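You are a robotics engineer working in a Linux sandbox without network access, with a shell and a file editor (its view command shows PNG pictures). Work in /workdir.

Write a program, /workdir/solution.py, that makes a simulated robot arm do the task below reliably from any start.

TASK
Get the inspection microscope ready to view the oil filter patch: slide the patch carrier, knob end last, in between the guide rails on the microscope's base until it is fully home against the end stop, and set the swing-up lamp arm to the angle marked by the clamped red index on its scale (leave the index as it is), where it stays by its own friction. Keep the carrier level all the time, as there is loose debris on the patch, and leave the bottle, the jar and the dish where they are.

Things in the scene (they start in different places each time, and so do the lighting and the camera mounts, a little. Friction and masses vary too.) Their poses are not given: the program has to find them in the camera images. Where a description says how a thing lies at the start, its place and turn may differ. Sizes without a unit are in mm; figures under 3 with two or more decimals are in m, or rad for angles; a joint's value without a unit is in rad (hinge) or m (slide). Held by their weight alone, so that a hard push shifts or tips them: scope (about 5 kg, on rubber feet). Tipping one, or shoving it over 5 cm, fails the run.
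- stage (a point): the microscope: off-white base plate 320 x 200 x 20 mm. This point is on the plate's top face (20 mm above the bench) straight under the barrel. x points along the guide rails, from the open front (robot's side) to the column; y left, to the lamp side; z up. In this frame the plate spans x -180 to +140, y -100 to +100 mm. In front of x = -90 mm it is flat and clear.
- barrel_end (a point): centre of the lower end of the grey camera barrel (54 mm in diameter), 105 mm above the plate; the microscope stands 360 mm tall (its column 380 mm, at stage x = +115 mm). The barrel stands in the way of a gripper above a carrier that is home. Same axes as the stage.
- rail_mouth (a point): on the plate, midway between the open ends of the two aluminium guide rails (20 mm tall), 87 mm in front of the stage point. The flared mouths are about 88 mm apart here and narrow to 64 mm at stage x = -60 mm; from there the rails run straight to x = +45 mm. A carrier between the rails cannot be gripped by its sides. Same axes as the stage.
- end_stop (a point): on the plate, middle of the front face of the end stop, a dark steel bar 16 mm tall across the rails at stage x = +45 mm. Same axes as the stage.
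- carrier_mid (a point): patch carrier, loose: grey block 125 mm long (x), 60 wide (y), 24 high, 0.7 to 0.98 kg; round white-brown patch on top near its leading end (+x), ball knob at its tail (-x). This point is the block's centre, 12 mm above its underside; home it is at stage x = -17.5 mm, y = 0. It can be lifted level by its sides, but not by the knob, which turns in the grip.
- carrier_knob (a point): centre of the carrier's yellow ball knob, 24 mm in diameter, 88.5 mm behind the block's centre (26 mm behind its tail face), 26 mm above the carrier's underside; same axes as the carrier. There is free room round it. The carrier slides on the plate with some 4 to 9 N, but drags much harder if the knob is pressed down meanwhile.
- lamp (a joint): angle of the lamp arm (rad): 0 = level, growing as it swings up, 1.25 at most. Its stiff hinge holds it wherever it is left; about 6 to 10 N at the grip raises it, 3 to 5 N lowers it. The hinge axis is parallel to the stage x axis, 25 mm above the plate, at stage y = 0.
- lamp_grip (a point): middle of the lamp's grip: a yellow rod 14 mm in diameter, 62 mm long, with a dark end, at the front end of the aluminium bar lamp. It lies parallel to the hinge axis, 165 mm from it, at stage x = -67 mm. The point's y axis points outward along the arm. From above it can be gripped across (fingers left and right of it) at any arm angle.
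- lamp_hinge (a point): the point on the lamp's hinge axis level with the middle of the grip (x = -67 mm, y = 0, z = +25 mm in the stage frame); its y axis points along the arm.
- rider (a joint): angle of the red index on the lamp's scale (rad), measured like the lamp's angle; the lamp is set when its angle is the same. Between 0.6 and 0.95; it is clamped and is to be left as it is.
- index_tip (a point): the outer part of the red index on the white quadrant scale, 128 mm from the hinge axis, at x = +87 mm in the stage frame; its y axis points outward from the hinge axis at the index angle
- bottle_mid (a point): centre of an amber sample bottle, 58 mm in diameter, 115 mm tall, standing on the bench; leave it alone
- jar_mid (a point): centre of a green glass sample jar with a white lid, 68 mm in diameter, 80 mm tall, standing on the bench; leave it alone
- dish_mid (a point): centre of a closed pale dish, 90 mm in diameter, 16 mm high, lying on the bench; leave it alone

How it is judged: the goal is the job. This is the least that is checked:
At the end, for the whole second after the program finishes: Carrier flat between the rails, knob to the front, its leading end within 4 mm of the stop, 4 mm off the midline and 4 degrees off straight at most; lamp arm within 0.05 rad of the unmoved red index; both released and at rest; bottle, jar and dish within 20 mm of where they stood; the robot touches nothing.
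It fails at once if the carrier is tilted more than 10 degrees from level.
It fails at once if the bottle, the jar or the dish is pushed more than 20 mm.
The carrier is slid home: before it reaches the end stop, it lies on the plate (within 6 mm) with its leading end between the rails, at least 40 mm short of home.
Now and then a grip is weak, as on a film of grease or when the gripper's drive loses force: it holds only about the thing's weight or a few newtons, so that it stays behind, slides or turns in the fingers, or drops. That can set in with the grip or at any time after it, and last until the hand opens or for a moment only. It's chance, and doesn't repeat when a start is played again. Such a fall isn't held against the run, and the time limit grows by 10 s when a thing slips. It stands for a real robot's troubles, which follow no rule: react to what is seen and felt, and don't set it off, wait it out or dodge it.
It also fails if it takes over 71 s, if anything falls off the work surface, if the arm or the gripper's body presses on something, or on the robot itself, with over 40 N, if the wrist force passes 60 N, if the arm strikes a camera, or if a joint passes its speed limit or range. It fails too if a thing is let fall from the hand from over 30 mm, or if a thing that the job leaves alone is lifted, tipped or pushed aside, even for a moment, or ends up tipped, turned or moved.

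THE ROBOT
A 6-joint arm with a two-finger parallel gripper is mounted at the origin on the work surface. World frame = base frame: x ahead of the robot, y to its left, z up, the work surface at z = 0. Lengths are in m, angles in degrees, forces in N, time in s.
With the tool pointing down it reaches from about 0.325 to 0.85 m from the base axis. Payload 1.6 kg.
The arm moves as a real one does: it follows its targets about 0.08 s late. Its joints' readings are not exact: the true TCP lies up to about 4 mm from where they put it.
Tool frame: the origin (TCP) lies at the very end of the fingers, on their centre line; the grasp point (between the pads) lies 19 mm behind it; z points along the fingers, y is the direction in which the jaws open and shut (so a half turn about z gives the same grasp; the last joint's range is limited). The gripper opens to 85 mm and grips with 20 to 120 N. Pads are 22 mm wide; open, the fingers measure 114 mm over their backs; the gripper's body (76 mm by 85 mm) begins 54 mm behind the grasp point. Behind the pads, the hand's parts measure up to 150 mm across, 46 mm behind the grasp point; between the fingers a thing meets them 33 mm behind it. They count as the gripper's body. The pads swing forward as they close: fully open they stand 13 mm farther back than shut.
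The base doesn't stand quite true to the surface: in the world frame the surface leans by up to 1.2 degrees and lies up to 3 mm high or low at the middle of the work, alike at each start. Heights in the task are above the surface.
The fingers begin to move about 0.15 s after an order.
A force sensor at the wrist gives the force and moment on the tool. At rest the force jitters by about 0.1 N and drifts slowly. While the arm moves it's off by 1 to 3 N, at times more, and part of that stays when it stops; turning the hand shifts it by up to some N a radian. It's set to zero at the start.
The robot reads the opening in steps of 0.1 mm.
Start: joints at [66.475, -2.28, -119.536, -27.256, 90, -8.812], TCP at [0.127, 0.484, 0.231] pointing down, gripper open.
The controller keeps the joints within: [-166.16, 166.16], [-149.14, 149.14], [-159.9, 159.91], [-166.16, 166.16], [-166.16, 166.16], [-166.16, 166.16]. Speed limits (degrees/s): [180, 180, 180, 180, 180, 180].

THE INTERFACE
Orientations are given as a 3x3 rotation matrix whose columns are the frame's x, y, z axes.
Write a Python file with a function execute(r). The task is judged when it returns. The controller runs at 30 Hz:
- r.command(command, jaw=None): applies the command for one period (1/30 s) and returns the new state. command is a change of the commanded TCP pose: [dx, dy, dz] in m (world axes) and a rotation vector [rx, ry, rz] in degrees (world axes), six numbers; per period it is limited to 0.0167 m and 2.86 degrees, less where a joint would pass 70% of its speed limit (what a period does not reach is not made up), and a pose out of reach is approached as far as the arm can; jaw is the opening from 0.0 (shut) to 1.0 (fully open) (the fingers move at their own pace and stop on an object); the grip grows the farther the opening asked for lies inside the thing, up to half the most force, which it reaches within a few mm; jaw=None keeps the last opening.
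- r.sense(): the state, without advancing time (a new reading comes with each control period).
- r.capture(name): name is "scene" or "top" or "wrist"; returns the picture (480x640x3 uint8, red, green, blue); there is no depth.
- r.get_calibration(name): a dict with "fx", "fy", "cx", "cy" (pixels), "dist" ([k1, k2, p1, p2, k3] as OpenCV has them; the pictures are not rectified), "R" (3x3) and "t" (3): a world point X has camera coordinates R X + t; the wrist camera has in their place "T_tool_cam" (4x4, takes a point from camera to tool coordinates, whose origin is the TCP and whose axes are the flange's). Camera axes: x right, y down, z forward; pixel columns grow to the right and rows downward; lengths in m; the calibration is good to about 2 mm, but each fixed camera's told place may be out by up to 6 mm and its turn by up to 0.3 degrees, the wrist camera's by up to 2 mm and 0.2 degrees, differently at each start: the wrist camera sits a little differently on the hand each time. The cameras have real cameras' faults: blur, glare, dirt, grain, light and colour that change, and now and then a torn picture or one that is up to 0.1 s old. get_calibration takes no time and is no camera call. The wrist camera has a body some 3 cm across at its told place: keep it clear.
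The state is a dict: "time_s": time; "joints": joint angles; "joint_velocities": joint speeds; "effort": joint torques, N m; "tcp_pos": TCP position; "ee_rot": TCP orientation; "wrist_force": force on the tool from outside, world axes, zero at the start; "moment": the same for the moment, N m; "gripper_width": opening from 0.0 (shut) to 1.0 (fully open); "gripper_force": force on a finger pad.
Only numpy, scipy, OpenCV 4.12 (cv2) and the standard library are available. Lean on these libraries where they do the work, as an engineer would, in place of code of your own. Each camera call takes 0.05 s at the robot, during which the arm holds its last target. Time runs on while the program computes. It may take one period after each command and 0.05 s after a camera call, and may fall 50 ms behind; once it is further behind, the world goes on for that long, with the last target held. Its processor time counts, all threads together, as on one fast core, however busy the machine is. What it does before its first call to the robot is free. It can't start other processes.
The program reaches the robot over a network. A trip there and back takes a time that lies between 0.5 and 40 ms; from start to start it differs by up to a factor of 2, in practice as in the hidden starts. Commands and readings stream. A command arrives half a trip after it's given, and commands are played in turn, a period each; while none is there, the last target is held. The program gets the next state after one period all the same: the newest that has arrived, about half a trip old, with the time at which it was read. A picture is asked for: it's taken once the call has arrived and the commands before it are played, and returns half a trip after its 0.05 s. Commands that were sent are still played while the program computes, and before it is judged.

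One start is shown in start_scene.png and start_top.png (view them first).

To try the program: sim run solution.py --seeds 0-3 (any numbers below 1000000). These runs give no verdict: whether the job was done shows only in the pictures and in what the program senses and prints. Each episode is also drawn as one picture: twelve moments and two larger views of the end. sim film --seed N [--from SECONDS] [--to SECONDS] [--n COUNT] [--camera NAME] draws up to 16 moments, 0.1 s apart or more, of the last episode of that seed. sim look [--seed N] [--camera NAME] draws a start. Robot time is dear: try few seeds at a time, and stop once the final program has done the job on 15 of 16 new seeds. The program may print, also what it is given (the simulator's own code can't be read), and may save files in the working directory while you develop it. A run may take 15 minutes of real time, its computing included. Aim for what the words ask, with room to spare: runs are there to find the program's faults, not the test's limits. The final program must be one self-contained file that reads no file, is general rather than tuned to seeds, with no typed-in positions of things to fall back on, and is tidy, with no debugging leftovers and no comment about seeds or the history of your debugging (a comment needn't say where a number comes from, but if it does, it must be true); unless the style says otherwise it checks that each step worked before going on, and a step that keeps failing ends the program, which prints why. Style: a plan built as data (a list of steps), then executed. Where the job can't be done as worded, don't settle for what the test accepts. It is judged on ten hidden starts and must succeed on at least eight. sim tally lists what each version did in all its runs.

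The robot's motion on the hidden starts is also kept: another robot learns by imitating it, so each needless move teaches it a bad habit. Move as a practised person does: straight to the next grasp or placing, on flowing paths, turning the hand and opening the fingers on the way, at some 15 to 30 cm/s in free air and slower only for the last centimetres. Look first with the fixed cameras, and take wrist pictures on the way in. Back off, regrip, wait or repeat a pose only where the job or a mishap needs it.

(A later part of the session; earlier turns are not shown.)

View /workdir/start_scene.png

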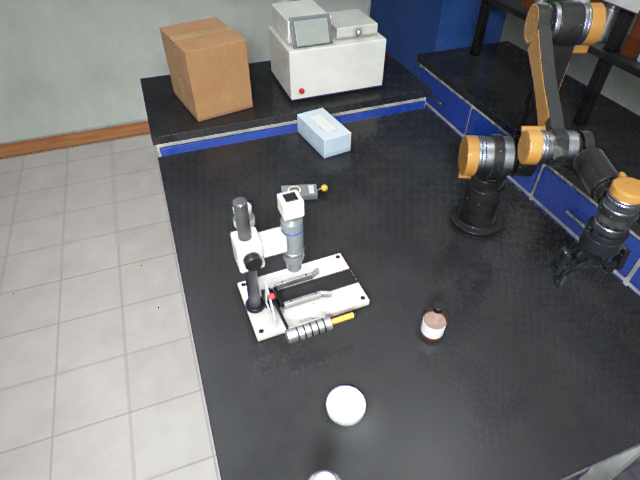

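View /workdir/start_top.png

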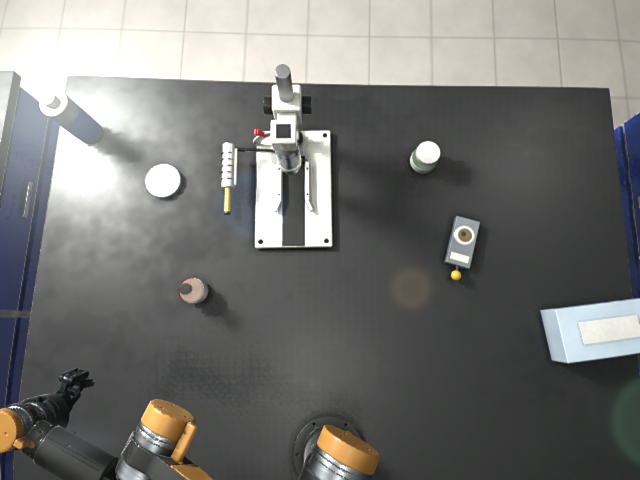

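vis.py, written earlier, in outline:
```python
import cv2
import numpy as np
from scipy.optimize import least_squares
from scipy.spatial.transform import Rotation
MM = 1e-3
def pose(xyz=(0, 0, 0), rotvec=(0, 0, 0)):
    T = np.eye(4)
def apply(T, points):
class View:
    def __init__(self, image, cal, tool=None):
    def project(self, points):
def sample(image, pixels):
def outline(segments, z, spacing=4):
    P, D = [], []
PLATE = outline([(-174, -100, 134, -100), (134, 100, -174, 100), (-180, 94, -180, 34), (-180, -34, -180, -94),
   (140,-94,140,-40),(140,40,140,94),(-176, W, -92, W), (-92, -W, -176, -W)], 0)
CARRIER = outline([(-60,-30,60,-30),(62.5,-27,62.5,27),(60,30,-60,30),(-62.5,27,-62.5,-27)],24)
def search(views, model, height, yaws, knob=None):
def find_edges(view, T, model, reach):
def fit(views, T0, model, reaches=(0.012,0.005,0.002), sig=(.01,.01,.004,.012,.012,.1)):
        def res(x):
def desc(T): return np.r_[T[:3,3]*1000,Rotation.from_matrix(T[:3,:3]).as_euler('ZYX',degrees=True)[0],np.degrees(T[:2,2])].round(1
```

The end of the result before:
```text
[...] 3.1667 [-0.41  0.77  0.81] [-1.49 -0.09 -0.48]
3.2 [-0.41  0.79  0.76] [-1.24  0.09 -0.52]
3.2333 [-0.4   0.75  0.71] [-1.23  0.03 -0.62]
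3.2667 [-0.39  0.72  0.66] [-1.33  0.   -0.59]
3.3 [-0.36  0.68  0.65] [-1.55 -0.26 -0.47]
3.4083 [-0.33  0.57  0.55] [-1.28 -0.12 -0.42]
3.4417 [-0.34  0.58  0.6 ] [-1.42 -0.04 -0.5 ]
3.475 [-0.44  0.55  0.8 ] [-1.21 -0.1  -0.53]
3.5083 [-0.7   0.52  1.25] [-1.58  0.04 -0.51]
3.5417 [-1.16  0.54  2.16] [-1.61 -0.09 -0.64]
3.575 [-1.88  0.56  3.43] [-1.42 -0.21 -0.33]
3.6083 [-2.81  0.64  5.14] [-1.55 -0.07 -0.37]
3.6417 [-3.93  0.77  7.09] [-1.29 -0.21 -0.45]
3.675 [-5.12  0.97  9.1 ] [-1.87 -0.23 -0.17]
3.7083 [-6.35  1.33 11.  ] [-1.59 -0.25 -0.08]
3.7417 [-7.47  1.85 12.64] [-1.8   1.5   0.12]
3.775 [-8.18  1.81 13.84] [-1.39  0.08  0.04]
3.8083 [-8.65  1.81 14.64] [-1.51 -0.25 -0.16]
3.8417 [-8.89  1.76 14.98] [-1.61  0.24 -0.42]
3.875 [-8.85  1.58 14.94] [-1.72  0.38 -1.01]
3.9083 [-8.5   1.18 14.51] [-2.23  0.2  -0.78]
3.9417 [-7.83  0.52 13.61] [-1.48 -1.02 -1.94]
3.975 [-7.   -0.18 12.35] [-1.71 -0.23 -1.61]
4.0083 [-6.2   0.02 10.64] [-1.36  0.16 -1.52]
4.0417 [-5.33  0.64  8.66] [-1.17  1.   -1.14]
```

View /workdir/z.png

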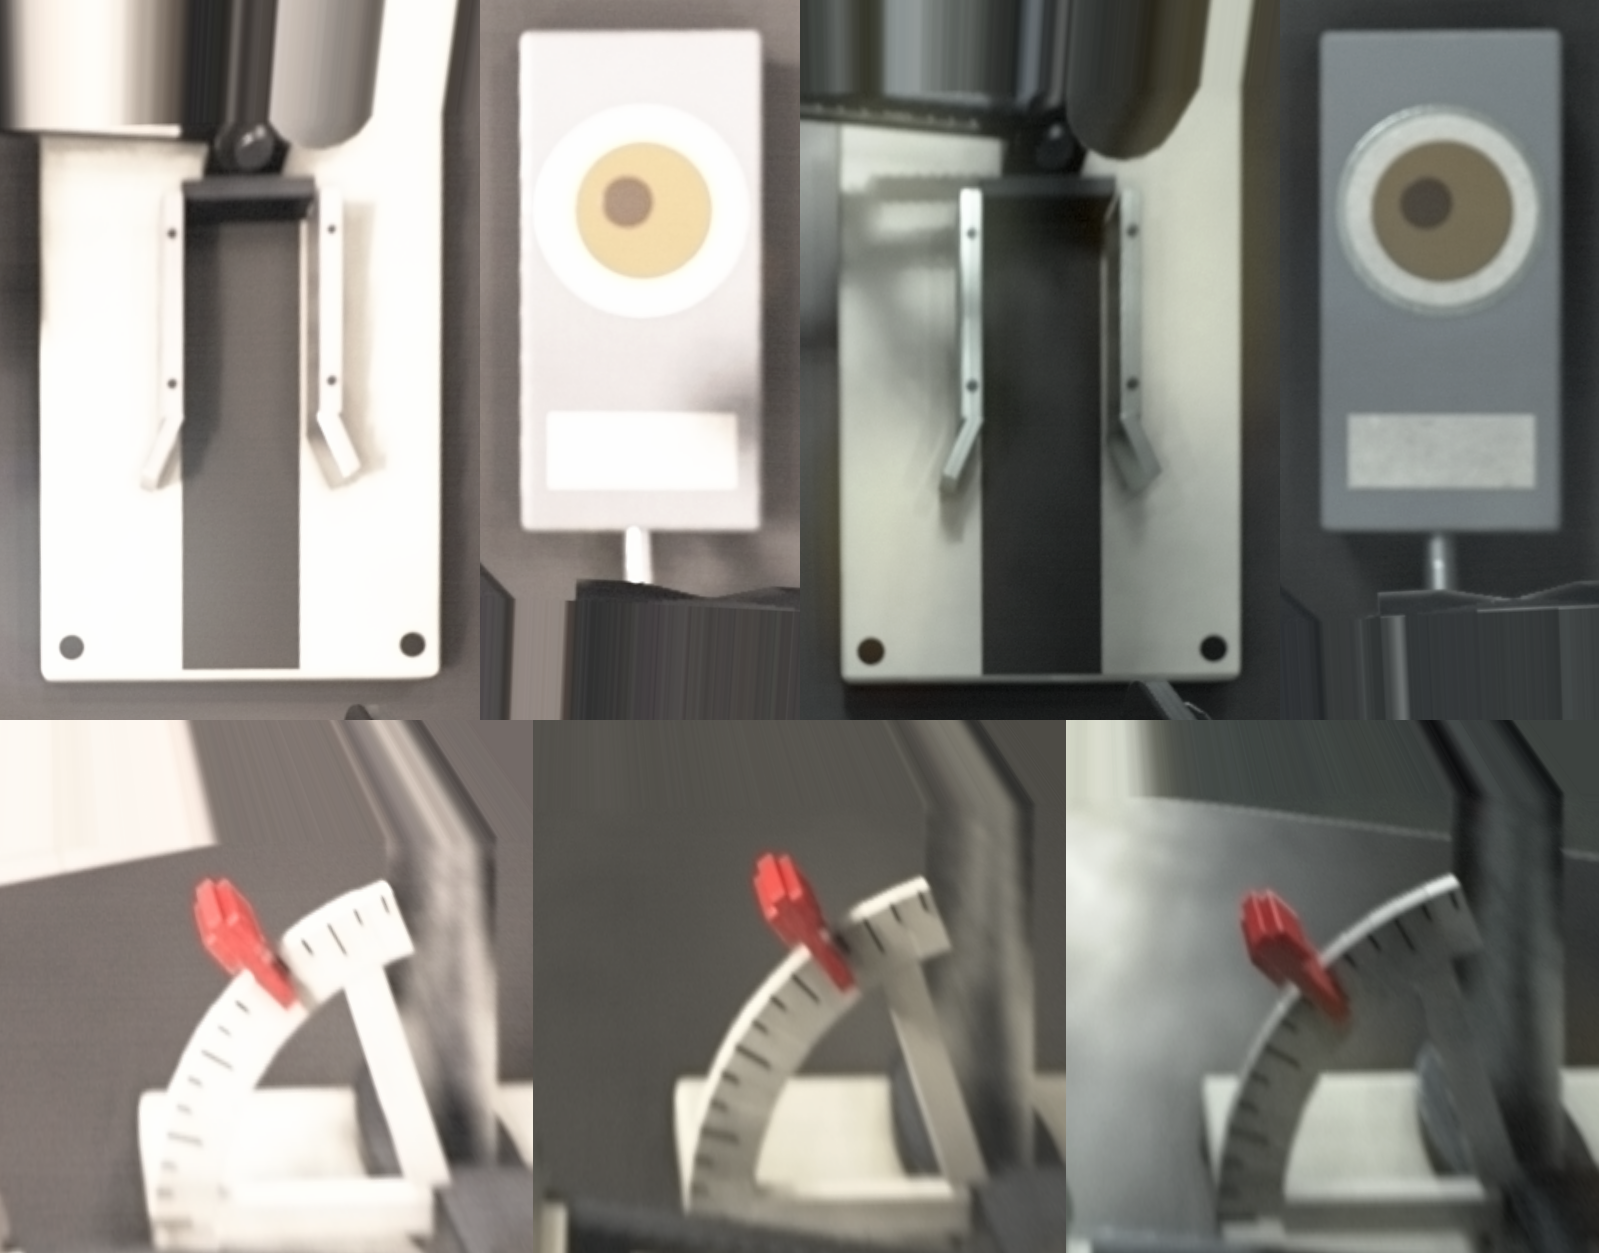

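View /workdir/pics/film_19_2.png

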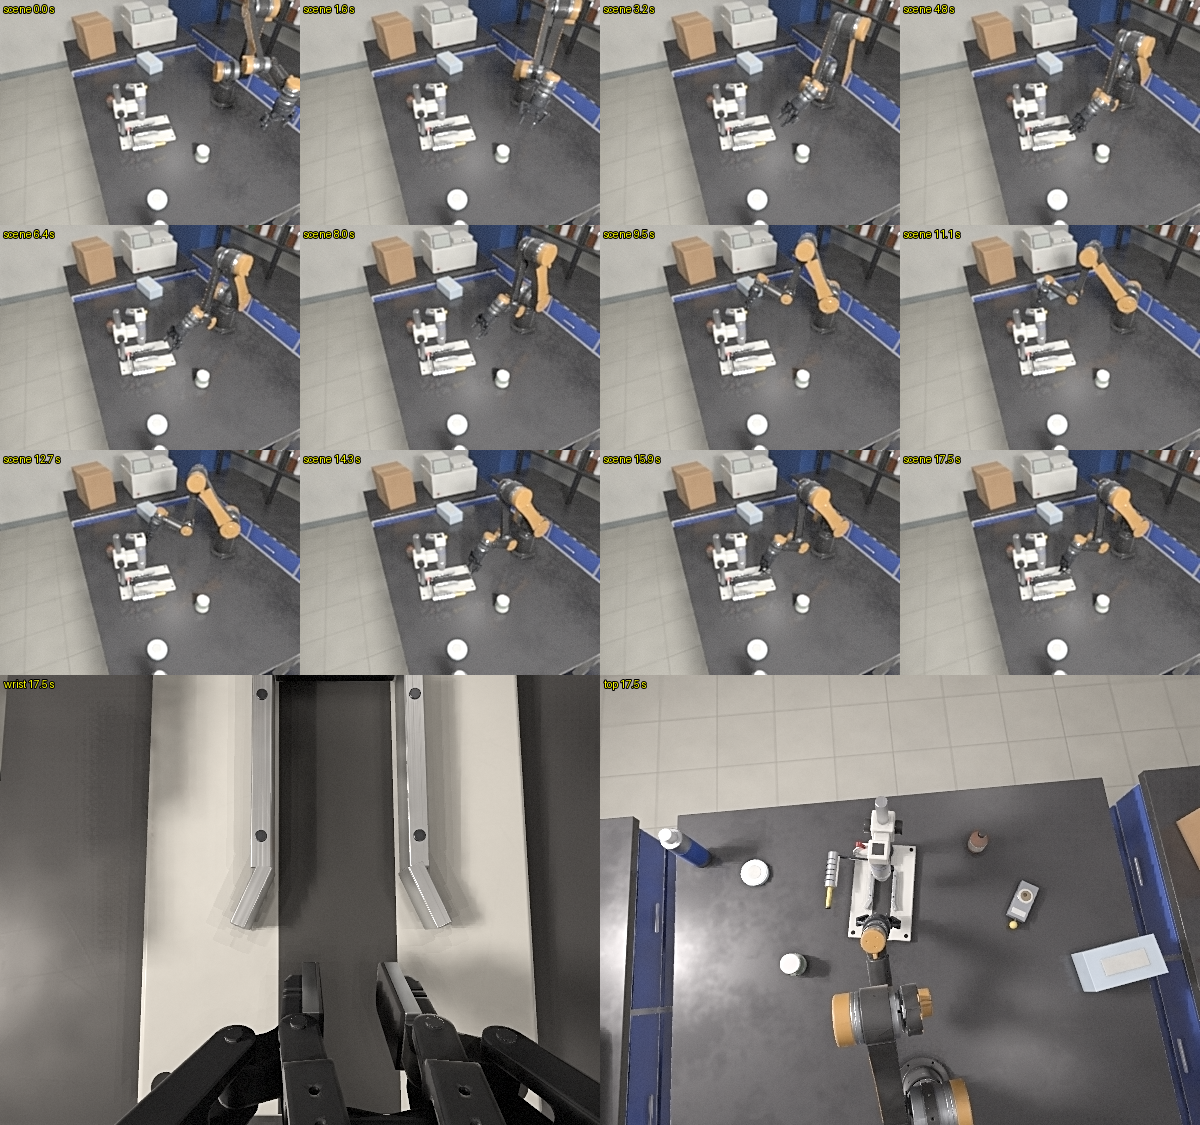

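```bash
cd /workdir; cat > solution.py <<'E'
"""Ready the inspection microscope: set the lamp to its index, slide the carrier home.

The fixed cameras give rough poses; wrist pictures refine them by fitting edge models.
The hand leans back towards the robot, which keeps its camera clear of the barrel.
The job is the list PLAN at the end of the file.

Poses are 4x4 matrices. Units are m, rad, N and s, except where MM or DEG converts them.
"""
from collections import Counter, deque, namedtuple

import cv2
import numpy as np
from numpy.linalg import inv, norm
from scipy.ndimage import convolve1d
from scipy.optimize import least_squares
from scipy.spatial.transform import Rotation

cv2.setNumThreads(1)

MM, DEG, PERIOD = 1e-3, np.pi / 180, 1 / 30

# The things, in the stage's and the carrier's frames.
PLATE_HEIGHT, HINGE_HEIGHT = 20 * MM, 25 * MM
ROD_RADIUS, ROD_WIDTH = 165 * MM, 14 * MM
INDEX_X = 87 * MM
CARRIER_LENGTH, CARRIER_WIDTH = 125 * MM, 60 * MM
KNOB, KNOB_WIDTH = np.array([-88.5, 0, 26]) * MM, 24 * MM

# Stage x of the carrier's centre: set down, nosed into the rails, home.
LANDING_X, ENTERED_X, HOME_X = -158 * MM, -114 * MM, -17.5 * MM
CARRY_HEIGHT = 16 * MM

FULL_OPENING, SMALL_OPENING = 85 * MM, 46 * MM
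LAMP_LEAN, CARRIER_LEAN = 40 * DEG, 22 * DEG
TRAVEL, APPROACH, SLIDE, CREEP = 0.26, 0.14, 0.07, 0.01
TURN_RATE = 55 * DEG
LAMP_TOLERANCE, HOME_TOLERANCE = 0.015, 2.5 * MM
MAX_FORCE = 32
MAX_FAILURES = 4


class StepFailed(Exception):
    """A step's check did not pass."""


def require(condition, reason):
    if not condition:
        raise StepFailed(reason)


# ---------------------------------------------------------------- geometry

def pose(xyz=(0, 0, 0), rotvec=(0, 0, 0)):
    T = np.eye(4)
    T[:3, :3] = cv2.Rodrigues(np.array(rotvec, float))[0]
    T[:3, 3] = xyz
    return T


def shift(x=0.0, y=0.0, z=0.0):
    return pose((x, y, z))


def apply(T, points):
    return np.asarray(points) @ T[:3, :3].T + T[:3, 3]


def stack(*coordinates):
    return np.stack(np.broadcast_arrays(*coordinates), -1)


def difference(A, B):
    """Translation and rotation vector, in world axes, that take pose B to pose A."""
    turn = Rotation.from_matrix(A[:3, :3] @ B[:3, :3].T)
    return np.r_[A[:3, 3] - B[:3, 3], turn.as_rotvec()]


def yaw_of(T):
    return np.arctan2(T[1, 0], T[0, 0])


def tilt_of(T):
    return np.arccos(min(T[2, 2], 1.0))


def about_hinge(x, radius, angle):
    """Stage coordinates of points given in polar form about the lamp's hinge."""
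    return stack(x, radius * np.cos(angle), HINGE_HEIGHT + radius * np.sin(angle))


def grasp(point, lean, depth):
    """Tool pose with the jaws along y, leaning towards -x, `point` lying `depth` behind the TCP."""
    return pose(point, (0, -lean, 0)) @ pose(rotvec=(np.pi, 0, 0)) @ shift(z=depth)


def rod_grasp(angle):
    return grasp(about_hinge(-76 * MM, ROD_RADIUS, angle), LAMP_LEAN, 19 * MM)


SIDE_GRASP = grasp((0, 0, 16 * MM), CARRIER_LEAN, 13 * MM)
KNOB_GRASP = grasp(KNOB, CARRIER_LEAN, 14 * MM)


# ---------------------------------------------------------------- vision

# An edge model has one row per sample: point, direction (the brighter side is on its
# left), and the height of the side face below it (0 for a flat marking).

def line_edges(segments, z, drop=0):
    """Edge model of straight segments (x0, y0, x1, y1), given in mm."""
    rows = []
    for x0, y0, x1, y1 in segments:
        length = np.hypot(x1 - x0, y1 - y0)
        t = np.linspace(0, 1, int(length / 4) + 1)
        rows.append(stack((x0 + t * (x1 - x0)) * MM, (y0 + t * (y1 - y0)) * MM, z * MM,
                          (x1 - x0) / length, (y1 - y0) / length, 0, drop * MM))
    return np.vstack(rows)


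def box_edges(x0, x1, y, z, drop=0):
    """Edge model of a bright rectangle from (x0, -y) to (x1, y), given in mm."""
    return line_edges([(x0 + 3, -y, x1 - 3, -y), (x1, 3 - y, x1, y - 3),
                       (x1 - 3, y, x0 + 3, y), (x0, y - 3, x0, 3 - y)], z, drop)


def spot_edges(x, y, z, radius, count):
    """Edge model of a dark disc, given in mm."""
    a = np.linspace(0, 2 * np.pi, count, endpoint=False)
    return stack((x + radius * np.cos(a)) * MM, (y + radius * np.sin(a)) * MM, z * MM,
                 np.sin(a), -np.cos(a), 0, 0)


# The plate's rim, the dark track between the rails, and the corner screws.
PLATE_EDGES = np.vstack([
    line_edges([(-174, -100, 134, -100), (140, -94, 140, -40), (140, 40, 140, 94),
                (134, 100, -174, 100), (-180, 94, -180, 34), (-180, -34, -180, -94)], 0, drop=20),
    line_edges([(-172, 30, -92, 30), (-92, -30, -172, -30)], 0),
    *(spot_edges(x, y, 0, 6.5, 12) for x in (-165, 125) for y in (-85, 85))])

# The carrier's rim, label and brown patch; its frame lies on its underside.
CARRIER_EDGES = np.vstack([box_edges(-62.5, 62.5, 30, 24, drop=24),
                           box_edges(-52.3, -33.3, 23.7, 24),
                           spot_edges(17.5, 0, 25, 17, 24)])


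class View:
    """A picture and the pose of the camera that took it."""

    def __init__(self, image, calibration, tool=None, opening=None):
        self.rgb = image.astype(np.float32)
        self.grey = cv2.GaussianBlur(cv2.cvtColor(self.rgb, cv2.COLOR_RGB2GRAY), (0, 0), 0.8)
        self.focal = np.array([calibration["fx"], calibration["fy"]])
        self.centre = np.array([calibration["cx"], calibration["cy"]])
        self.dist = calibration["dist"]
        self.clear = np.zeros(self.grey.shape, np.uint8)
        self.clear[5:-5, 5:-5] = 1
        if tool is None:
            self.from_world = np.eye(4)
            self.from_world[:3] = np.column_stack([calibration["R"], calibration["t"]])
        else:
            self.from_world = inv(tool @ calibration["T_tool_cam"])
            self.mask_fingers(tool, opening)

    def mask_fingers(self, tool, opening):
        gap = opening / MM / 2 - 2
        boxes = [((-13, 13), (gap, gap + 18), (-50, -2)), ((-20, 20), (gap - 3, gap + 28), (-70, -45)),
                 ((-20, 20), (gap, 75), (-90, -52)), ((-20, 20), (0, 75), (-95, -80))]
        for box in boxes:
            corners = stack(*np.meshgrid(*box)).reshape(-1, 3) * MM
            for side in (1, -1):
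                pixels = self.project(apply(tool, corners * (1, side, 1)))
                cv2.fillConvexPoly(self.clear, cv2.convexHull(pixels.astype(np.int32)), 0)

    def project(self, points):
        """Pixels of world points; the lens model is capped so that it can't fold back."""
        p = apply(self.from_world, points)
        xy = p[..., :2] / np.maximum(p[..., 2:], 0.01)
        r2 = np.minimum(xy[..., :1] ** 2 + xy[..., 1:] ** 2, 1.0)
        return xy * (1 + r2 * (self.dist[0] + r2 * self.dist[1])) * self.focal + self.centre


def sample(image, pixels):
    return cv2.remap(image, pixels.astype(np.float32), None, cv2.INTER_LINEAR,
                     borderMode=cv2.BORDER_REPLICATE)


def yellowness(rgb):
    red, green, blue = cv2.split(rgb)
    return np.minimum(red, green) - blue - np.abs(red - green) / 2


def redness(rgb):
    red, green, blue = cv2.split(rgb)
    return red - np.maximum(green, blue)


def search(views, model, around, span, cell, yaws, knob=None):
    """Best match of an edge model within `span` (x, y) of pose `around`, and its score."""
    points, directions = model[:, :3], model[:, 3:6]
    half = int((norm(points[:, :2], axis=1).max() if knob is None else norm(knob)) / cell) + 2
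    xs, ys = (np.arange(-int(s / cell) - half, int(s / cell) + half + 1) * cell for s in span)
    grid = apply(around, stack(xs[:, None], ys, points[0, 2]))
    field = 0
    for view in views:
        pixels = view.project(grid)
        slope = np.dstack(np.gradient(cv2.GaussianBlur(sample(view.grey, pixels), (3, 3), 0.6)))
        slope /= np.hypot(slope[..., :1], slope[..., 1:]) + 5
        yellow = np.clip(yellowness(cv2.blur(sample(view.rgb, pixels), (3, 3))) / 50, 0, 1)
        field = field + np.dstack([slope, yellow]) * sample(view.clear, pixels)[..., None]
    matches = []
    for yaw in yaws:
        turn = pose(rotvec=(0, 0, yaw))
        template = np.zeros((2 * half + 1, 2 * half + 1, 3), np.float32)
        i, j, _ = np.rint(apply(turn, points) / cell).astype(int).T + half
        np.add.at(template, (i, j), np.cross((0, 0, 1), apply(turn, directions)) / len(points))
        if knob is not None:
            i, j, _ = np.rint(apply(turn, knob) / cell).astype(int) + half
            template[i, j, 2] = 0.3
        _, score, _, (j, i) = cv2.minMaxLoc(cv2.matchTemplate(field, template, cv2.TM_CCORR))
        matches.append((around @ shift(xs[i + half], ys[j + half]) @ turn, score / len(views)))
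    return max(matches, key=lambda match: match[1])


def match_edges(view, T, model, reach):
    """Find the picture's edge within `reach` of each model sample that is in view.

    Returns the samples' points, and the pixel, normal and weight of each edge.
    """
    pixels = view.project(apply(T, model[:, :3]))
    seen = sample(view.clear, pixels[None])[0] > 0
    require(seen.sum() >= 20, "it is out of the camera's view")
    model, pixels = model[seen], pixels[seen]
    points = model[:, :3]
    along = view.project(apply(T, points + model[:, 3:6] * MM)) - pixels
    scale = norm(along, axis=1, keepdims=True)
    along /= scale
    normal = stack(along[:, 1], -along[:, 0])

    n = int(np.clip(reach / MM * np.median(scale), 2, 30))
    steps = np.arange(-n - 1, n + 2)
    lines = pixels[:, None] + steps[:, None] * normal[:, None]
    profile = np.mean([sample(view.grey, lines + s * along[:, None]) for s in (-1, 0, 1)], 0)
    slope = np.gradient(profile, axis=1)
    k = slope[:, 1:-1].argmax(1) + 1
    before, peak, after = (slope[np.arange(len(k)), k + d] for d in (-1, 0, 1))
    found = (peak > 1.2) & (peak >= before) & (peak >= after)
    offset = steps[k] + found * (after - before) / np.maximum(4 * peak - 2 * (before + after), 1e-3)

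    # Where a side face shows, the edge found may be its upper or its lower one.
    foot = view.project(apply(T, points - np.outer(model[:, 6], (0, 0, 1))))
    face = np.maximum(((pixels - foot) * normal).sum(1), 0)
    return points, pixels + offset[:, None] * normal, normal, found / (1 + face)


def refine(views, model, guess, height_doubt=5 * MM, tilt_doubt=1 * DEG):
    """Fit an edge model's pose near `guess`; also returns the share of its edges that fit."""
    doubt = np.array([10 * MM, 10 * MM, height_doubt, tilt_doubt, tilt_doubt, 5 * DEG])

    def pose_at(x):
        return guess @ pose(*(x * doubt).reshape(2, 3))

    def misfit(x, edges):
        T = pose_at(x)
        return np.concatenate([((view.project(apply(T, points)) - pixels) * normal).sum(1)
                               for view, (points, pixels, normal, _) in zip(views, edges)])

    x = np.zeros(6)
    for reach, outlier_scales in ((6 * MM, (4, 2)), (3 * MM, (1.5,)), (2 * MM, (0.8,))):
        edges = [match_edges(view, pose_at(x), model, reach) for view in views]
        trust = np.concatenate([edge[3] for edge in edges])
        for scale in outlier_scales:
            weight = trust / np.hypot(1, misfit(x, edges) / scale)
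            x = least_squares(lambda x: np.r_[weight * misfit(x, edges), 1.5 * x], x,
                              method="lm", xtol=1e-2, ftol=1e-2).x
    return pose_at(x), np.mean((np.abs(misfit(x, edges)) < 1.5) & (trust > 0))


def largest_blob(strength):
    """Mask of the largest clearly coloured region, or None."""
    strength = cv2.GaussianBlur(strength, (0, 0), 1.5)
    strength -= np.median(strength)
    if strength.max() < 15:
        return None
    _, labels, stats, _ = cv2.connectedComponentsWithStats(np.uint8(strength > 0.4 * strength.max()))
    return labels == 1 + stats[1:, cv2.CC_STAT_AREA].argmax()


def index_angle(view, stage):
    """Angle of the red index, from the picture unrolled about the hinge; None if unseen."""
    angles = np.arange(0.4, 1.15, 0.004)
    radii = np.arange(112, 142)[:, None] * MM
    pixels = view.project(apply(stage, about_hinge(INDEX_X, radii, angles)))
    blob = largest_blob(redness(sample(view.rgb, pixels)))
    if blob is None or not sample(view.clear, pixels)[blob].all():
        return None
    return np.average(angles, weights=blob.sum(0))


def lamp_angle(view, stage):
    """Angle of the lamp's yellow rod, from the picture unrolled about the hinge; None if unseen."""
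    angles = np.arange(-0.15, 1.35, 0.004)
    xs = np.arange(-94, -40)[:, None] * MM
    pixels = view.project(apply(stage, about_hinge(xs, ROD_RADIUS, angles)))
    blob = largest_blob(yellowness(sample(view.rgb, pixels)))
    if blob is None:
        return None
    whole = blob.any(1) & ~(blob & (sample(view.clear, pixels) == 0)).any(1)
    if whole.sum() < 4:
        return None
    # The middle is taken in pixels, since the unrolled picture is unevenly stretched.
    middles = [angles[norm(row - row[inside][[0, -1]].mean(0), axis=1).argmin()]
               for row, inside in zip(pixels[whole], blob[whole])]
    return np.median(middles)


# ---------------------------------------------------------------- motion

class Arm:
    """Smooth, force-aware moves of the hand."""

    GIVE = 0.012 * MM       # per newton and period
    DEADBAND = 1.5

    def __init__(self, robot):
        self.robot = robot
        self.state = robot.sense()
        self.target = self.tool
        self.forces = deque([np.zeros(3)], maxlen=3)
        self.zero = np.zeros(3)

    @property
    def tool(self):
        T = pose(self.state["tcp_pos"])
        T[:3, :3] = self.state["ee_rot"]
        return T

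    @property
    def opening(self):
        return self.state["gripper_width"] * FULL_OPENING

    @property
    def force(self):
        return self.forces[-1] - self.zero

    @property
    def mean_force(self):
        return np.mean(self.forces, 0) - self.zero

    def tare(self):
        self.zero = np.mean(self.forces, 0)

    def holds(self, width):
        return abs(self.opening - width) < 5 * MM

    def tick(self, target=None, opening=None):
        """Command one period."""
        target = self.target if target is None else target
        step = difference(target, self.target)
        jaw = None if opening is None else opening / FULL_OPENING
        self.state = self.robot.command(np.r_[step[:3], step[3:] / DEG], jaw)
        self.target = target
        self.forces.append(np.array(self.state["wrist_force"]))

    def give(self, axes):
        """One period's displacement that yields to the force along `axes`."""
        axes = np.reshape(axes, (-1, 3))
        load = axes @ self.force
        return self.GIVE * (load - np.clip(load, -self.DEADBAND, self.DEADBAND)) @ axes

    def move(self, waypoints, opening=None, close_to=None, soft=None, until=None, blend=0.4):
        """Flow through (pose, speed) waypoints; True if `until()` ended the move.

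        The fingers go to `opening` on the way and start for `close_to` on arrival.
        The hand yields to forces along the axes that `soft()` returns.
        """
        start = self.target
        knots, times = [np.zeros(6)], [0.0]
        for goal, speed in waypoints:
            knots.append(difference(goal, start))
            leg = knots[-1] - knots[-2]
            times.append(times[-1] + max(norm(leg[:3]) / speed, norm(leg[3:]) / TURN_RATE, 1e-3))
        half = round(blend / 2 / PERIOD)
        clock = np.arange(1 - half, times[-1] / PERIOD + half) * PERIOD
        window = np.hanning(2 * half + 1)
        path = convolve1d(stack(*(np.interp(clock, times, k) for k in np.transpose(knots))),
                          window / window.sum(), axis=0, mode="nearest")[1:]
        yielded = np.zeros(3)
        force_limit = max(MAX_FORCE, norm(self.force) + 5)
        for i, step in enumerate(path):
            if soft:
                yielded += self.give(soft())
            if close_to is not None and len(path) - i <= 6:
                opening = close_to
            target = pose(rotvec=step[3:]) @ start
            target[:3, 3] = start[:3, 3] + step[:3] + yielded
            self.tick(target, opening)
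            if norm(self.force) > force_limit:
                self.halt()
                raise StepFailed("the hand met an obstacle")
            if until and until():
                return True
        return False

    def halt(self):
        """Take back the lead that the target has over the hand."""
        lead = self.target[:3, 3] - self.tool[:3, 3]
        count = int(norm(lead) / (10 * MM)) + 1
        for _ in range(count):
            self.tick(pose(-lead / count) @ self.target)

    def grip(self, waypoints, width, opening=None):
        """Go to a thing and close on it, letting it centre the hand."""
        self.move(waypoints, opening, close_to=max(width - 12 * MM, 0))
        openings = deque(maxlen=3)
        for _ in range(50):
            self.tick(pose(self.give(self.target[:3, 1])) @ self.target)
            openings.append(self.opening)
            if len(openings) == 3 and np.ptp(openings) < 0.3 * MM and self.opening < width + 5 * MM:
                break
        require(self.holds(width), f"the fingers closed to {self.opening / MM:.0f} mm")

    def release(self, opening):
        """Start opening, and wait until the fingers are free."""
        free = min(self.opening + 6 * MM, opening - 2 * MM)
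        for _ in range(30):
            self.tick(opening=opening)
            if self.opening >= free:
                return
        raise StepFailed("the fingers don't open")

    def fixed_view(self, name):
        return View(self.robot.capture(name), self.robot.get_calibration(name))

    def wrist_view(self):
        """A wrist picture, taken once the arm has caught up with its target."""
        for _ in range(10):
            if np.abs(self.state["joint_velocities"]).max() < 1.0:
                break
            self.tick()
        image = self.robot.capture("wrist")
        self.state = self.robot.sense()
        self.target = self.tool
        return View(image, self.robot.get_calibration("wrist"), self.tool, self.opening)


# ---------------------------------------------------------------- the job

class Job:
    """The steps, and what they have learned about the scene."""

    def __init__(self, robot):
        self.arm = Arm(robot)
        self.stage = self.carrier = None        # poses in the world
        self.lamp = self.index = None           # angles
        self.overview = None                    # wrist view of the whole plate
        self.weight = None                      # of the carrier

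    @property
    def placing(self):
        """The carrier's pose in the stage frame."""
        return inv(self.stage) @ self.carrier

    def see_stage(self, views):
        stage, fit = refine(views, PLATE_EDGES, self.stage)
        require(fit > 0.3, "the plate is not clearly seen")
        self.stage = stage

    def see_carrier(self, view, guess, span, turn):
        yaws = np.arange(-turn, turn + DEG, 4 * DEG)
        rough, _ = search([view], CARRIER_EDGES, guess, (span, span), 2 * MM, yaws, KNOB)
        carrier, fit = refine([view], CARRIER_EDGES, rough)
        if fit < 0.8:
            loose, loose_fit = rough, 0
            for _ in range(2):
                loose, loose_fit = refine([view], CARRIER_EDGES, loose, 20 * MM, 8 * DEG)
            if loose_fit > fit + 0.1:
                carrier, fit = loose, loose_fit
        require(fit > 0.4, "the carrier is not clearly seen")
        self.carrier = carrier

    def survey(self):
        """Find the microscope, its lamp and index, and the carrier with the fixed cameras."""
        top, side = views = [self.arm.fixed_view(name) for name in ("top", "scene")]
        stage, score = search(views, PLATE_EDGES, shift(0.62, 0, PLATE_HEIGHT), (0.2, 0.35),
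                              4 * MM, np.arange(-36, 37, 3) * DEG)
        require(score > 0.25, "the microscope is not found")
        carrier, score = search(views, CARRIER_EDGES, shift(0.52), (0.22, 0.55),
                                4 * MM, np.arange(-70, 71, 5) * DEG, KNOB)
        require(score > 0.35, "the carrier is not found")
        on_bench = dict(height_doubt=0.5 * MM, tilt_doubt=0.2 * DEG)
        self.stage, _ = refine(views, PLATE_EDGES, stage, **on_bench)
        self.carrier, _ = refine([top], CARRIER_EDGES, carrier, **on_bench)

        # Angles are read against the plate in the same picture, so the camera's own error cancels.
        readings = [(view, refine([view], PLATE_EDGES, self.stage, **on_bench)[0]) for view in (side, top)]
        lamps = [a for a in (lamp_angle(*reading) for reading in readings) if a is not None]
        indices = [a for a in (index_angle(*reading) for reading in readings) if a is not None]
        require(lamps and indices, "the lamp's grip or the red index is not found")
        self.lamp, self.index = lamps[0], np.mean(indices)

    def approach_lamp(self):
        """Come in from where the wrist camera sees the whole plate."""
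        lookout = pose(np.array([-190, 160, 170]) * MM, (-10 * DEG, 0, 0)) @ grasp((0, 0, 0), 33 * DEG, 0)
        self.arm.move([(self.stage @ lookout, TRAVEL)], SMALL_OPENING, blend=0.5)
        self.overview = self.arm.wrist_view()
        self.arm.tare()
        self.stage, _ = search([self.overview], PLATE_EDGES, self.stage, (18 * MM, 18 * MM), 3 * MM, [0])
        self.see_stage([self.overview])

    def grip_lamp(self):
        at_rod = rod_grasp(self.lamp)
        self.arm.grip([(self.stage @ shift(-22 * MM, 0, 35 * MM) @ at_rod, TRAVEL),
                       (self.stage @ at_rod, APPROACH)], ROD_WIDTH, SMALL_OPENING)

    def swing(self, start, end):
        """Carry the held rod along its arc, yielding along the lamp's arm."""
        arm = self.arm
        held = inv(self.stage) @ arm.target
        arc = about_hinge(0, ROD_RADIUS, np.linspace(start, end, 16))

        def outward():
            _, y, z = apply(inv(self.stage) @ arm.tool, (0, 0, -19 * MM)) - (0, 0, HINGE_HEIGHT)
            return self.stage[:3, :3] @ (0, y, z) / np.hypot(y, z)

        lost = arm.move([(self.stage @ pose(point - arc[0]) @ held, 0.1) for point in arc[1:]],
                        soft=outward, until=lambda: not arm.holds(ROD_WIDTH))
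        require(not lost, "the lamp's grip slipped out of the fingers")

    def set_lamp(self):
        """Swing the lamp to the index, compare the two in one picture, and trim if need be."""
        for _ in range(3):
            self.swing(self.lamp, self.index)
            self.lamp = self.index
            persist(self.read_scale)
            if abs(self.lamp - self.index) < LAMP_TOLERANCE:
                return
            require(abs(self.lamp - self.index) < 0.1, "the lamp stayed behind")
        raise StepFailed("the lamp doesn't follow the hand")

    def read_scale(self):
        view = self.arm.wrist_view()
        self.see_stage([self.overview, view])
        lamp, index = lamp_angle(view, self.stage), index_angle(view, self.stage)
        require(lamp is not None, "the lamp's grip is not seen")
        self.lamp = lamp
        if index is not None:
            self.index = index

    def refind_lamp(self):
        """After a mishap: let go, draw back a little and see where the lamp stands."""
        self.arm.release(SMALL_OPENING)
        held = inv(self.stage) @ self.arm.target
        self.arm.move([(self.stage @ shift(-50 * MM, 10 * MM, 25 * MM) @ held, APPROACH)])
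        persist(self.read_scale)
        if self.lamp < 0.4:
            # From above, a low lamp's height can't be told well.
            side = self.arm.fixed_view("scene")
            stage, _ = refine([side], PLATE_EDGES, self.stage, 0.5 * MM, 0.2 * DEG)
            self.lamp = lamp_angle(side, stage) or self.lamp

    def above_carrier(self):
        return self.carrier @ shift(-20 * MM, 0, 60 * MM) @ SIDE_GRASP

    def leave_lamp(self):
        """Let go, draw the fingers off the end of the rod and cross to the carrier."""
        self.arm.release(SMALL_OPENING)
        clear = self.stage @ shift(-70 * MM, 0, 30 * MM) @ rod_grasp(self.lamp)
        self.arm.move([(clear, 0.18), (self.above_carrier(), TRAVEL)], FULL_OPENING)

    def locate_carrier(self):
        self.see_carrier(self.arm.wrist_view(), self.carrier, 24 * MM, 4 * DEG)

    def refind_carrier(self):
        """After a mishap: let go, rise and see where the carrier lies."""
        arm = self.arm
        if arm.holds(CARRIER_WIDTH) and arm.mean_force[2] < -3:
            arm.move([(shift(z=-45 * MM) @ arm.target, 2 * CREEP)], until=lambda: arm.force[2] > 0)
            arm.halt()
        arm.release(FULL_OPENING)
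        x, y, _ = self.placing[:3, 3]
        on_plate = x > -180 * MM and abs(y) < 100 * MM
        self.carrier = self.stage @ pose((x, y, 0 if on_plate else -PLATE_HEIGHT), (0, 0, yaw_of(self.placing)))
        lookout = shift(z=30 * MM) @ self.above_carrier()
        rise = max(lookout[2, 3] - 20 * MM - arm.target[2, 3], 0)
        arm.move([(shift(z=rise) @ arm.target, APPROACH), (lookout, APPROACH)])
        persist(lambda: self.see_carrier(arm.wrist_view(), self.carrier, 70 * MM, 32 * DEG))

    def grip_carrier(self):
        self.arm.tare()
        self.arm.grip([(self.carrier @ shift(-8 * MM, 0, 25 * MM) @ SIDE_GRASP, APPROACH),
                       (self.carrier @ SIDE_GRASP, 0.1)], CARRIER_WIDTH, FULL_OPENING)

    def carry(self):
        """Take the carrier, low and level, to just above the plate in front of the rails."""
        arm = self.arm
        hold = inv(self.carrier) @ arm.target
        _, y, z = self.placing[:3, 3]
        path = [(self.carrier @ shift(z=max(CARRY_HEIGHT - z, 5 * MM)) @ hold, APPROACH)]
        if abs(y) > 120 * MM:
            path.append((self.stage @ shift(LANDING_X - 6 * MM, np.sign(y) * 95 * MM, CARRY_HEIGHT) @ hold, 0.22))
        path.append((self.stage @ shift(LANDING_X, 0, CARRY_HEIGHT) @ hold, 0.18))
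        airborne = arm.tool[2, 3] + 8 * MM
        loads = []

        def dropped():
            self.carrier = arm.tool @ inv(hold)
            if arm.tool[2, 3] > airborne:
                loads.append(-arm.force[2])
            return not arm.holds(CARRIER_WIDTH) or (len(loads) >= 4 and max(loads[-4:]) < 3)

        require(not arm.move(path, until=dropped), "the carrier slipped out of the fingers")

    def see_both(self):
        view = self.arm.wrist_view()
        self.see_stage([view])
        self.see_carrier(view, self.arm.tool @ inv(SIDE_GRASP), 10 * MM, 0)

    def set_down(self):
        """Line the carrier up with the rails and lower it until the plate takes its weight."""
        arm = self.arm
        persist(self.see_both)
        require(tilt_of(self.placing) < 3 * DEG, "the carrier turned in the fingers")
        hold = inv(self.carrier) @ arm.target
        hanging = arm.mean_force[2]
        landed = arm.move([(self.stage @ shift(LANDING_X + 8 * MM, 0, 3 * MM) @ hold, SLIDE),
                           (self.stage @ shift(LANDING_X + 8 * MM, 0, -5 * MM) @ hold, CREEP)],
                          until=lambda: arm.force[2] > hanging + 4, blend=0.25)
        arm.halt()
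        self.carrier = arm.target @ inv(hold)
        require(landed and arm.holds(CARRIER_WIDTH), "the carrier did not land in the fingers")

    def enter_rails(self):
        """Slide the carrier's nose between the rails, as far as the fingers can go, and let go."""
        arm = self.arm
        ahead = self.stage[:3, 0] * (ENTERED_X - self.placing[0, 3])
        arm.move([(pose(ahead) @ arm.target, SLIDE)], soft=lambda: self.stage[:3, 1:3].T, blend=0.3)
        self.carrier = pose(ahead) @ self.carrier
        arm.release(76 * MM)
        persist(lambda: self.see_carrier(arm.wrist_view(), self.carrier, 40 * MM, 0))
        x, y, _ = apply(self.placing, (CARRIER_LENGTH / 2, 0, 0))
        require(x > -75 * MM and abs(y) < 6 * MM, "the carrier's nose is not between the rails")

    def grip_knob(self):
        self.arm.tare()
        self.arm.grip([(self.carrier @ KNOB_GRASP, APPROACH)], KNOB_WIDTH)

    def push_home(self):
        """Push by the knob, without bearing down on it, until the stop is felt; let go and look."""
        arm = self.arm
        forward, start = self.stage[:3, 0], arm.target
        distance = HOME_X - self.placing[0, 3]
        hold = inv(self.carrier) @ start
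        drags = [6.0]

        def stopped():
            self.carrier = arm.tool @ inv(hold)
            push = -arm.force @ forward
            if self.placing[0, 3] < HOME_X - 4 * MM:
                drags.append(push)
                return not arm.holds(KNOB_WIDTH)
            return push > np.median(drags) + 7 or not arm.holds(KNOB_WIDTH)

        felt = arm.move([(pose(forward * max(distance - 5 * MM, 0)) @ start, SLIDE),
                         (pose(forward * (distance + 5 * MM)) @ start, CREEP)],
                        soft=lambda: self.stage[:3, 1:3].T, until=stopped, blend=0.3)
        arm.halt()
        require(felt and arm.holds(KNOB_WIDTH), "the knob slipped before the end stop was felt")
        self.release_knob()
        x, y, _ = self.placing[:3, 3]
        require(x > HOME_X - HOME_TOLERANCE and abs(y) < 4 * MM,
                f"the carrier is {(HOME_X - x) / MM:.1f} mm short and {y / MM:.1f} mm aside")

    def release_knob(self):
        self.arm.release(SMALL_OPENING)
        persist(lambda: self.see_carrier(self.arm.wrist_view(), self.carrier, 24 * MM, 0))

    def withdraw(self):
        self.arm.move([(self.arm.target @ shift(z=-70 * MM), 0.18)])
        require(norm(self.arm.mean_force) < 5, "the hand still touches something")


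def persist(look, tries=3):
    """Repeat a look that a faulty picture may have spoilt."""
    for _ in range(tries - 1):
        try:
            return look()
        except StepFailed:
            pass
    return look()


# When a step fails, its `recover` action runs and the plan goes on at step `resume`.
Step = namedtuple("Step", "name action recover resume", defaults=(None, None))

PLAN = [
    Step("survey", Job.survey),
    Step("approach lamp", Job.approach_lamp),
    Step("grip lamp", Job.grip_lamp, Job.refind_lamp),
    Step("set lamp", Job.set_lamp, Job.refind_lamp, "grip lamp"),
    Step("leave lamp", Job.leave_lamp),
    Step("locate carrier", Job.locate_carrier),
    Step("grip carrier", Job.grip_carrier, Job.refind_carrier),
    Step("carry", Job.carry, Job.refind_carrier, "grip carrier"),
    Step("set down", Job.set_down, Job.refind_carrier, "grip carrier"),
    Step("enter rails", Job.enter_rails, Job.refind_carrier, "grip carrier"),
    Step("grip knob", Job.grip_knob, Job.release_knob),
    Step("push home", Job.push_home, Job.release_knob, "grip knob"),
    Step("withdraw", Job.withdraw),
]


def execute(r):
    job = Job(r)
    names = [step.name for step in PLAN]
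    failures = Counter()
    position, recover = 0, None
    while position < len(PLAN):
        step = PLAN[position]
        try:
            if recover:
                recover(job)
            step.action(job)
            position, recover = position + 1, None
        except StepFailed as reason:
            failures[step.name] += 1
            print(f"{step.name}: {reason}")
            if failures[step.name] >= MAX_FAILURES:
                print(f"Giving up: '{step.name}' failed {MAX_FAILURES} times.")
                return
            position, recover = names.index(step.resume or step.name), step.recover
    print(f"Done: lamp at {job.lamp:.3f} rad, index at {job.index:.3f} rad, "
          f"carrier {(HOME_X - job.placing[0, 3]) / MM:.1f} mm from the stop.")
E
cat > t3.py <<'E'
from solution import *
import solution as so,pickle,time,glob
from vis import desc
np.set_printoptions(suppress=True,linewidth=200,precision=3)
class R:
    def __init__(s,D,k):s.D=D;s.k=k
    def sense(s):return s.D['s']
    def capture(s,n):return s.D[n][s.k]
    def get_calibration(s,n):return s.D['c'+n]
out=[]
def wrap(n,g):
    f=getattr(so,n)
    def h(*a,**k):
        r=f(*a,**k);out.append(g(r));return r
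    setattr(so,n,h)
wrap('search',lambda r:r[1]);wrap('lamp_angle',lambda r:r);wrap('index_angle',lambda r:r)
for s in range(16):
  for k in range(2):
    j=Job(R(pickle.load(open(f'd/s{s}.pk','rb')),k));out.clear();t=time.process_time();j.survey()
    print(s,np.array(out,float),desc(j.stage),desc(j.carrier),round(time.process_time()-t,2))
for f in sorted(glob.glob('d/ex*')):
    S,K,cal,P,L=pickle.load(open(f,'rb'));print(f)
    V=[View(im,cal['wrist'],T,w*MM) for (im,T),w in zip(P,[47,47,14,85,85,85,60,24])]
    for ii in [[0],[3],[0,2],[3,2],[6]]:
        t=time.process_time();v=[V[i] for i in ii]
        S1,_=search(v[:1],PLATE_EDGES,S,(.018,.018),.003,[0]);F,q=refine(v,PLATE_EDGES,S1);t=time.process_time()-t
        print(ii,desc(F),round(q,2),round(t,3),index_angle(V[2],F),lamp_angle(v[0],F))
cv2.imwrite('z.png',np.hstack([np.where(V[i].clear[...,None],V[i].rgb,V[i].rgb+(60,0,0)) for i in (0,2,5)]).clip(0,255).astype('u1'))
E
python3 t3.py
```

View /workdir/z.png

```text
0 [0.625 0.912 0.07  0.198 0.827 0.981] [661.4 -30.3  20.8 -11.3   0.1   0.1] [ 549.2 -297.1   -0.    16.7    0.    -0. ] 0.42
0 [0.632 0.902 0.07  0.198 0.826 0.98 ] [661.5 -30.3  20.8 -11.3   0.1   0.1] [ 549.2 -297.1   -0.    16.7    0.    -0. ] 0.41
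1 [0.582 0.864 0.122 0.378 0.764 0.736] [672.7  74.   21.2  10.1   0.2   0.2] [ 445.1 -396.9   -0.     2.2   -0.     0. ] 0.41
1 [0.583 0.862 0.122 0.378 0.764 0.736] [672.7  74.   21.2  10.1   0.2   0.2] [ 445.2 -396.9   -0.     2.2   -0.     0. ] 0.4
2 [0.465 0.701 0.046 0.194 0.817 0.9  ] [626.5  61.4  20.2  -9.5   0.1  -0. ] [ 532.1 -389.9    0.   -32.3    0.    -0. ] 0.41
2 [0.466 0.705 0.034 0.196 0.806 0.898] [626.7  61.3  20.3  -9.5   0.1  -0. ] [ 532.1 -389.8    0.   -32.2    0.    -0. ] 0.41
3 [0.647 0.932 0.272 0.322 0.744 0.699] [641.4 -46.   18.7   1.9  -0.2  -0.1] [ 493.2 -427.8   -0.   -13.4    0.    -0. ] 0.42
3 [0.649 0.934 0.274 0.322 0.745 0.699] [641.4 -46.   18.7   1.9  -0.2  -0.1] [ 493.2 -427.9   -0.   -13.4    0.    -0. ] 0.39
4 [0.687 0.906 0.224 0.306 0.843 0.803] [664.6  99.8  21.   -9.7   0.2   0.1] [ 482.8 -400.8   -0.   -18.6    0.    -0. ] 0.39
4 [0.692 0.911 0.222 0.298 0.842 0.804] [664.6  99.8  21.   -9.7   0.2   0.1] [ 482.6 -400.7   -0.   -18.6    0.    -0. ] 0.38
5 [0.684 0.833 0.098 0.434 0.892 0.902] [685.8  53.8  21.1  -5.1   0.2   0.1] [ 500.1 -327.1   -0.   -25.8    0.     0. ] 0.39
5 [0.689 0.829 0.098 0.434 0.892 0.902] [685.8  53.8  21.1  -5.1   0.2   0.1] [ 500.1 -327.1   -0.   -25.8    0.     0. ] 0.4
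6 [0.658 0.851 0.062 0.282 0.655 0.645] [671.2  68.1  18.5  -3.1  -0.2  -0.2] [ 531.  -338.1   -0.   -11.8    0.     0. ] 0.4
6 [0.66  0.838 0.062 0.114 0.655 0.64 ] [671.5  68.1  18.5  -3.1  -0.2  -0.2] [ 530.8 -338.1   -0.   -11.8   -0.    -0. ] 0.42
7 [0.698 0.944 0.07  0.234 0.795 0.798] [673.4  75.5  18.6  -6.4  -0.3  -0.1] [ 529.1 -306.    -0.    18.6    0.    -0. ] 0.4
7 [0.699 0.944 0.07  0.232 0.797 0.799] [673.4  75.5  18.6  -6.4  -0.3  -0.1] [ 529.1 -305.9   -0.    18.6    0.    -0. ] 0.39
8 [0.723 0.862 0.06  0.194 0.74  0.721] [647.3  65.3  18.9   6.4  -0.2  -0.1] [ 514.  -363.    -0.    -7.3    0.    -0. ] 0.39
8 [0.722 0.859 0.058 0.202 0.74  0.722] [647.3  65.3  19.    6.4  -0.2  -0.1] [ 514.  -363.1   -0.    -7.2    0.    -0. ] 0.38
9 [0.572 0.85  0.23  0.37  0.921 0.987] [679.1  28.4  18.9   6.   -0.1  -0.2] [ 516.3 -269.4    0.    14.1   -0.    -0. ] 0.39
9 [0.568 0.848 0.23  0.362 0.921 0.976] [679.1  28.4  18.9   6.   -0.1  -0.2] [ 516.4 -269.3    0.    14.2   -0.    -0. ] 0.39
10 [0.648 0.941 0.246 0.27  0.697 0.707] [655.5 -25.4  18.3  -8.3  -0.3  -0.1] [ 508.2 -411.3   -0.    18.6    0.    -0. ] 0.4
10 [0.647 0.941 0.246 0.266 0.698 0.705] [655.5 -25.4  18.3  -8.3  -0.3  -0.1] [ 508.2 -411.3   -0.    18.5    0.    -0. ] 0.4
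11 [0.53  0.735 0.086 0.446 0.798 0.763] [650.7  17.2  19.4 -10.9  -0.1  -0.1] [ 494.1 -275.     0.   -19.5   -0.     0. ] 0.39
11 [0.605 0.664 0.086 0.498 0.797 0.762] [650.5  17.4  19.5 -11.   -0.   -0.1] [ 493.3 -274.     0.   -19.5   -0.     0. ] 0.4
12 [0.67  1.066 0.27  0.358 0.907 0.909] [619.7 127.3  19.5  -7.5  -0.2   0. ] [ 445.7 -344.3   -0.   -14.     0.    -0. ] 0.4
12 [0.67  1.066 0.27  0.352 0.907 0.908] [619.7 127.3  19.5  -7.5  -0.2   0. ] [ 445.8 -344.3   -0.   -14.     0.    -0. ] 0.4
13 [0.594 0.815 0.226 0.198 0.927 0.951] [672.   53.2  20.9  -5.5   0.1   0.1] [ 522.3 -358.5   -0.   -30.     0.    -0. ] 0.39
13 [0.589 0.814 0.226 0.202 0.926 0.972] [671.6  53.2  20.9  -5.6   0.1   0.1] [ 522.2 -358.5   -0.   -30.     0.    -0. ] 0.39
14 [0.636 1.038 0.258 0.366 0.779 0.772] [673.8  62.1  18.4   8.3  -0.2  -0.2] [ 450.  -296.4   -0.    16.6    0.     0. ] 0.38
14 [0.675 1.022 0.258 0.234 0.779 0.784] [672.6  61.9  18.3   8.4  -0.3  -0.2] [ 449.9 -296.6   -0.    16.5    0.    -0. ] 0.38
15 [0.612 1.052 0.266 0.268 0.757 0.766] [654.3 117.5  18.3 -10.5  -0.4  -0.1] [ 512.2 -420.4   -0.    -1.8    0.    -0. ] 0.39
15 [0.612 1.053 0.266 0.264 0.758 0.769] [654.2 117.5  18.3 -10.5  -0.4  -0.1] [ 512.2 -420.5   -0.    -1.8    0.    -0. ] 0.4
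d/ex-30.pk
[0] [665.6 -27.4  23.7 -10.5  -0.8   0.6] 0.47 0.013 0.875378378378379 0.13400000000000026
[3] [668.5 -31.9  23.1 -11.1  -1.   -1. ] 0.83 0.013 0.8017450722733249 0.1940000000000003
[0, 2] [669.  -30.9  20.3 -10.8  -0.7   0.6] 0.45 0.017 0.8578284250960312 0.10600000000000023
[3, 2] [668.8 -31.7  21.6 -11.   -0.7   0.1] 0.66 0.017 0.8331134020618561 0.21600000000000033
[6] [668.5 -33.9  21.  -11.1  -1.   -0.4] 0.94 0.013 0.8104252733900369 None
d/ex61.pk
[0] [626.9  61.6  17.   -9.1  -1.   -0.3] 0.5 0.013 0.9114028985507252 0.09000000000000022
[3] [626.6  61.3  19.7  -9.5  -1.1  -1.5] 0.99 0.013 0.8648259587020654 0.26200000000000034
[0, 2] [626.1  62.2  17.8  -8.9  -1.2  -0.3] 0.49 0.016 0.9134310850439886 0.09400000000000022
[3, 2] [626.9  61.4  19.1  -9.4  -1.   -1. ] 0.72 0.016 0.8797407952871874 0.27200000000000035
[6] [627.2  60.3  17.4  -9.5  -0.8  -0. ] 0.92 0.013 0.8999423631123924 None
d/ex75.pk
[0] [678.3  69.4  19.9  10.7  -0.7  -0.1] 0.75 0.013 0.7892609457092824 0.09000000000000022
[3] [678.   67.8  19.7  10.    0.   -0.6] 0.92 0.012 0.7621638225255977 0.21200000000000033
[0, 2] [678.3  68.8  19.5  10.6  -0.9  -0.2] 0.67 0.016 0.787627586206897 0.08200000000000021
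[3, 2] [678.5  68.5  20.1  10.4  -0.6  -0.2] 0.79 0.016 0.7757008695652177 0.22200000000000034
[6] [678.1  67.5  19.3  10.3  -0.6   0.3] 0.91 0.013 0.787370558375635 None
```

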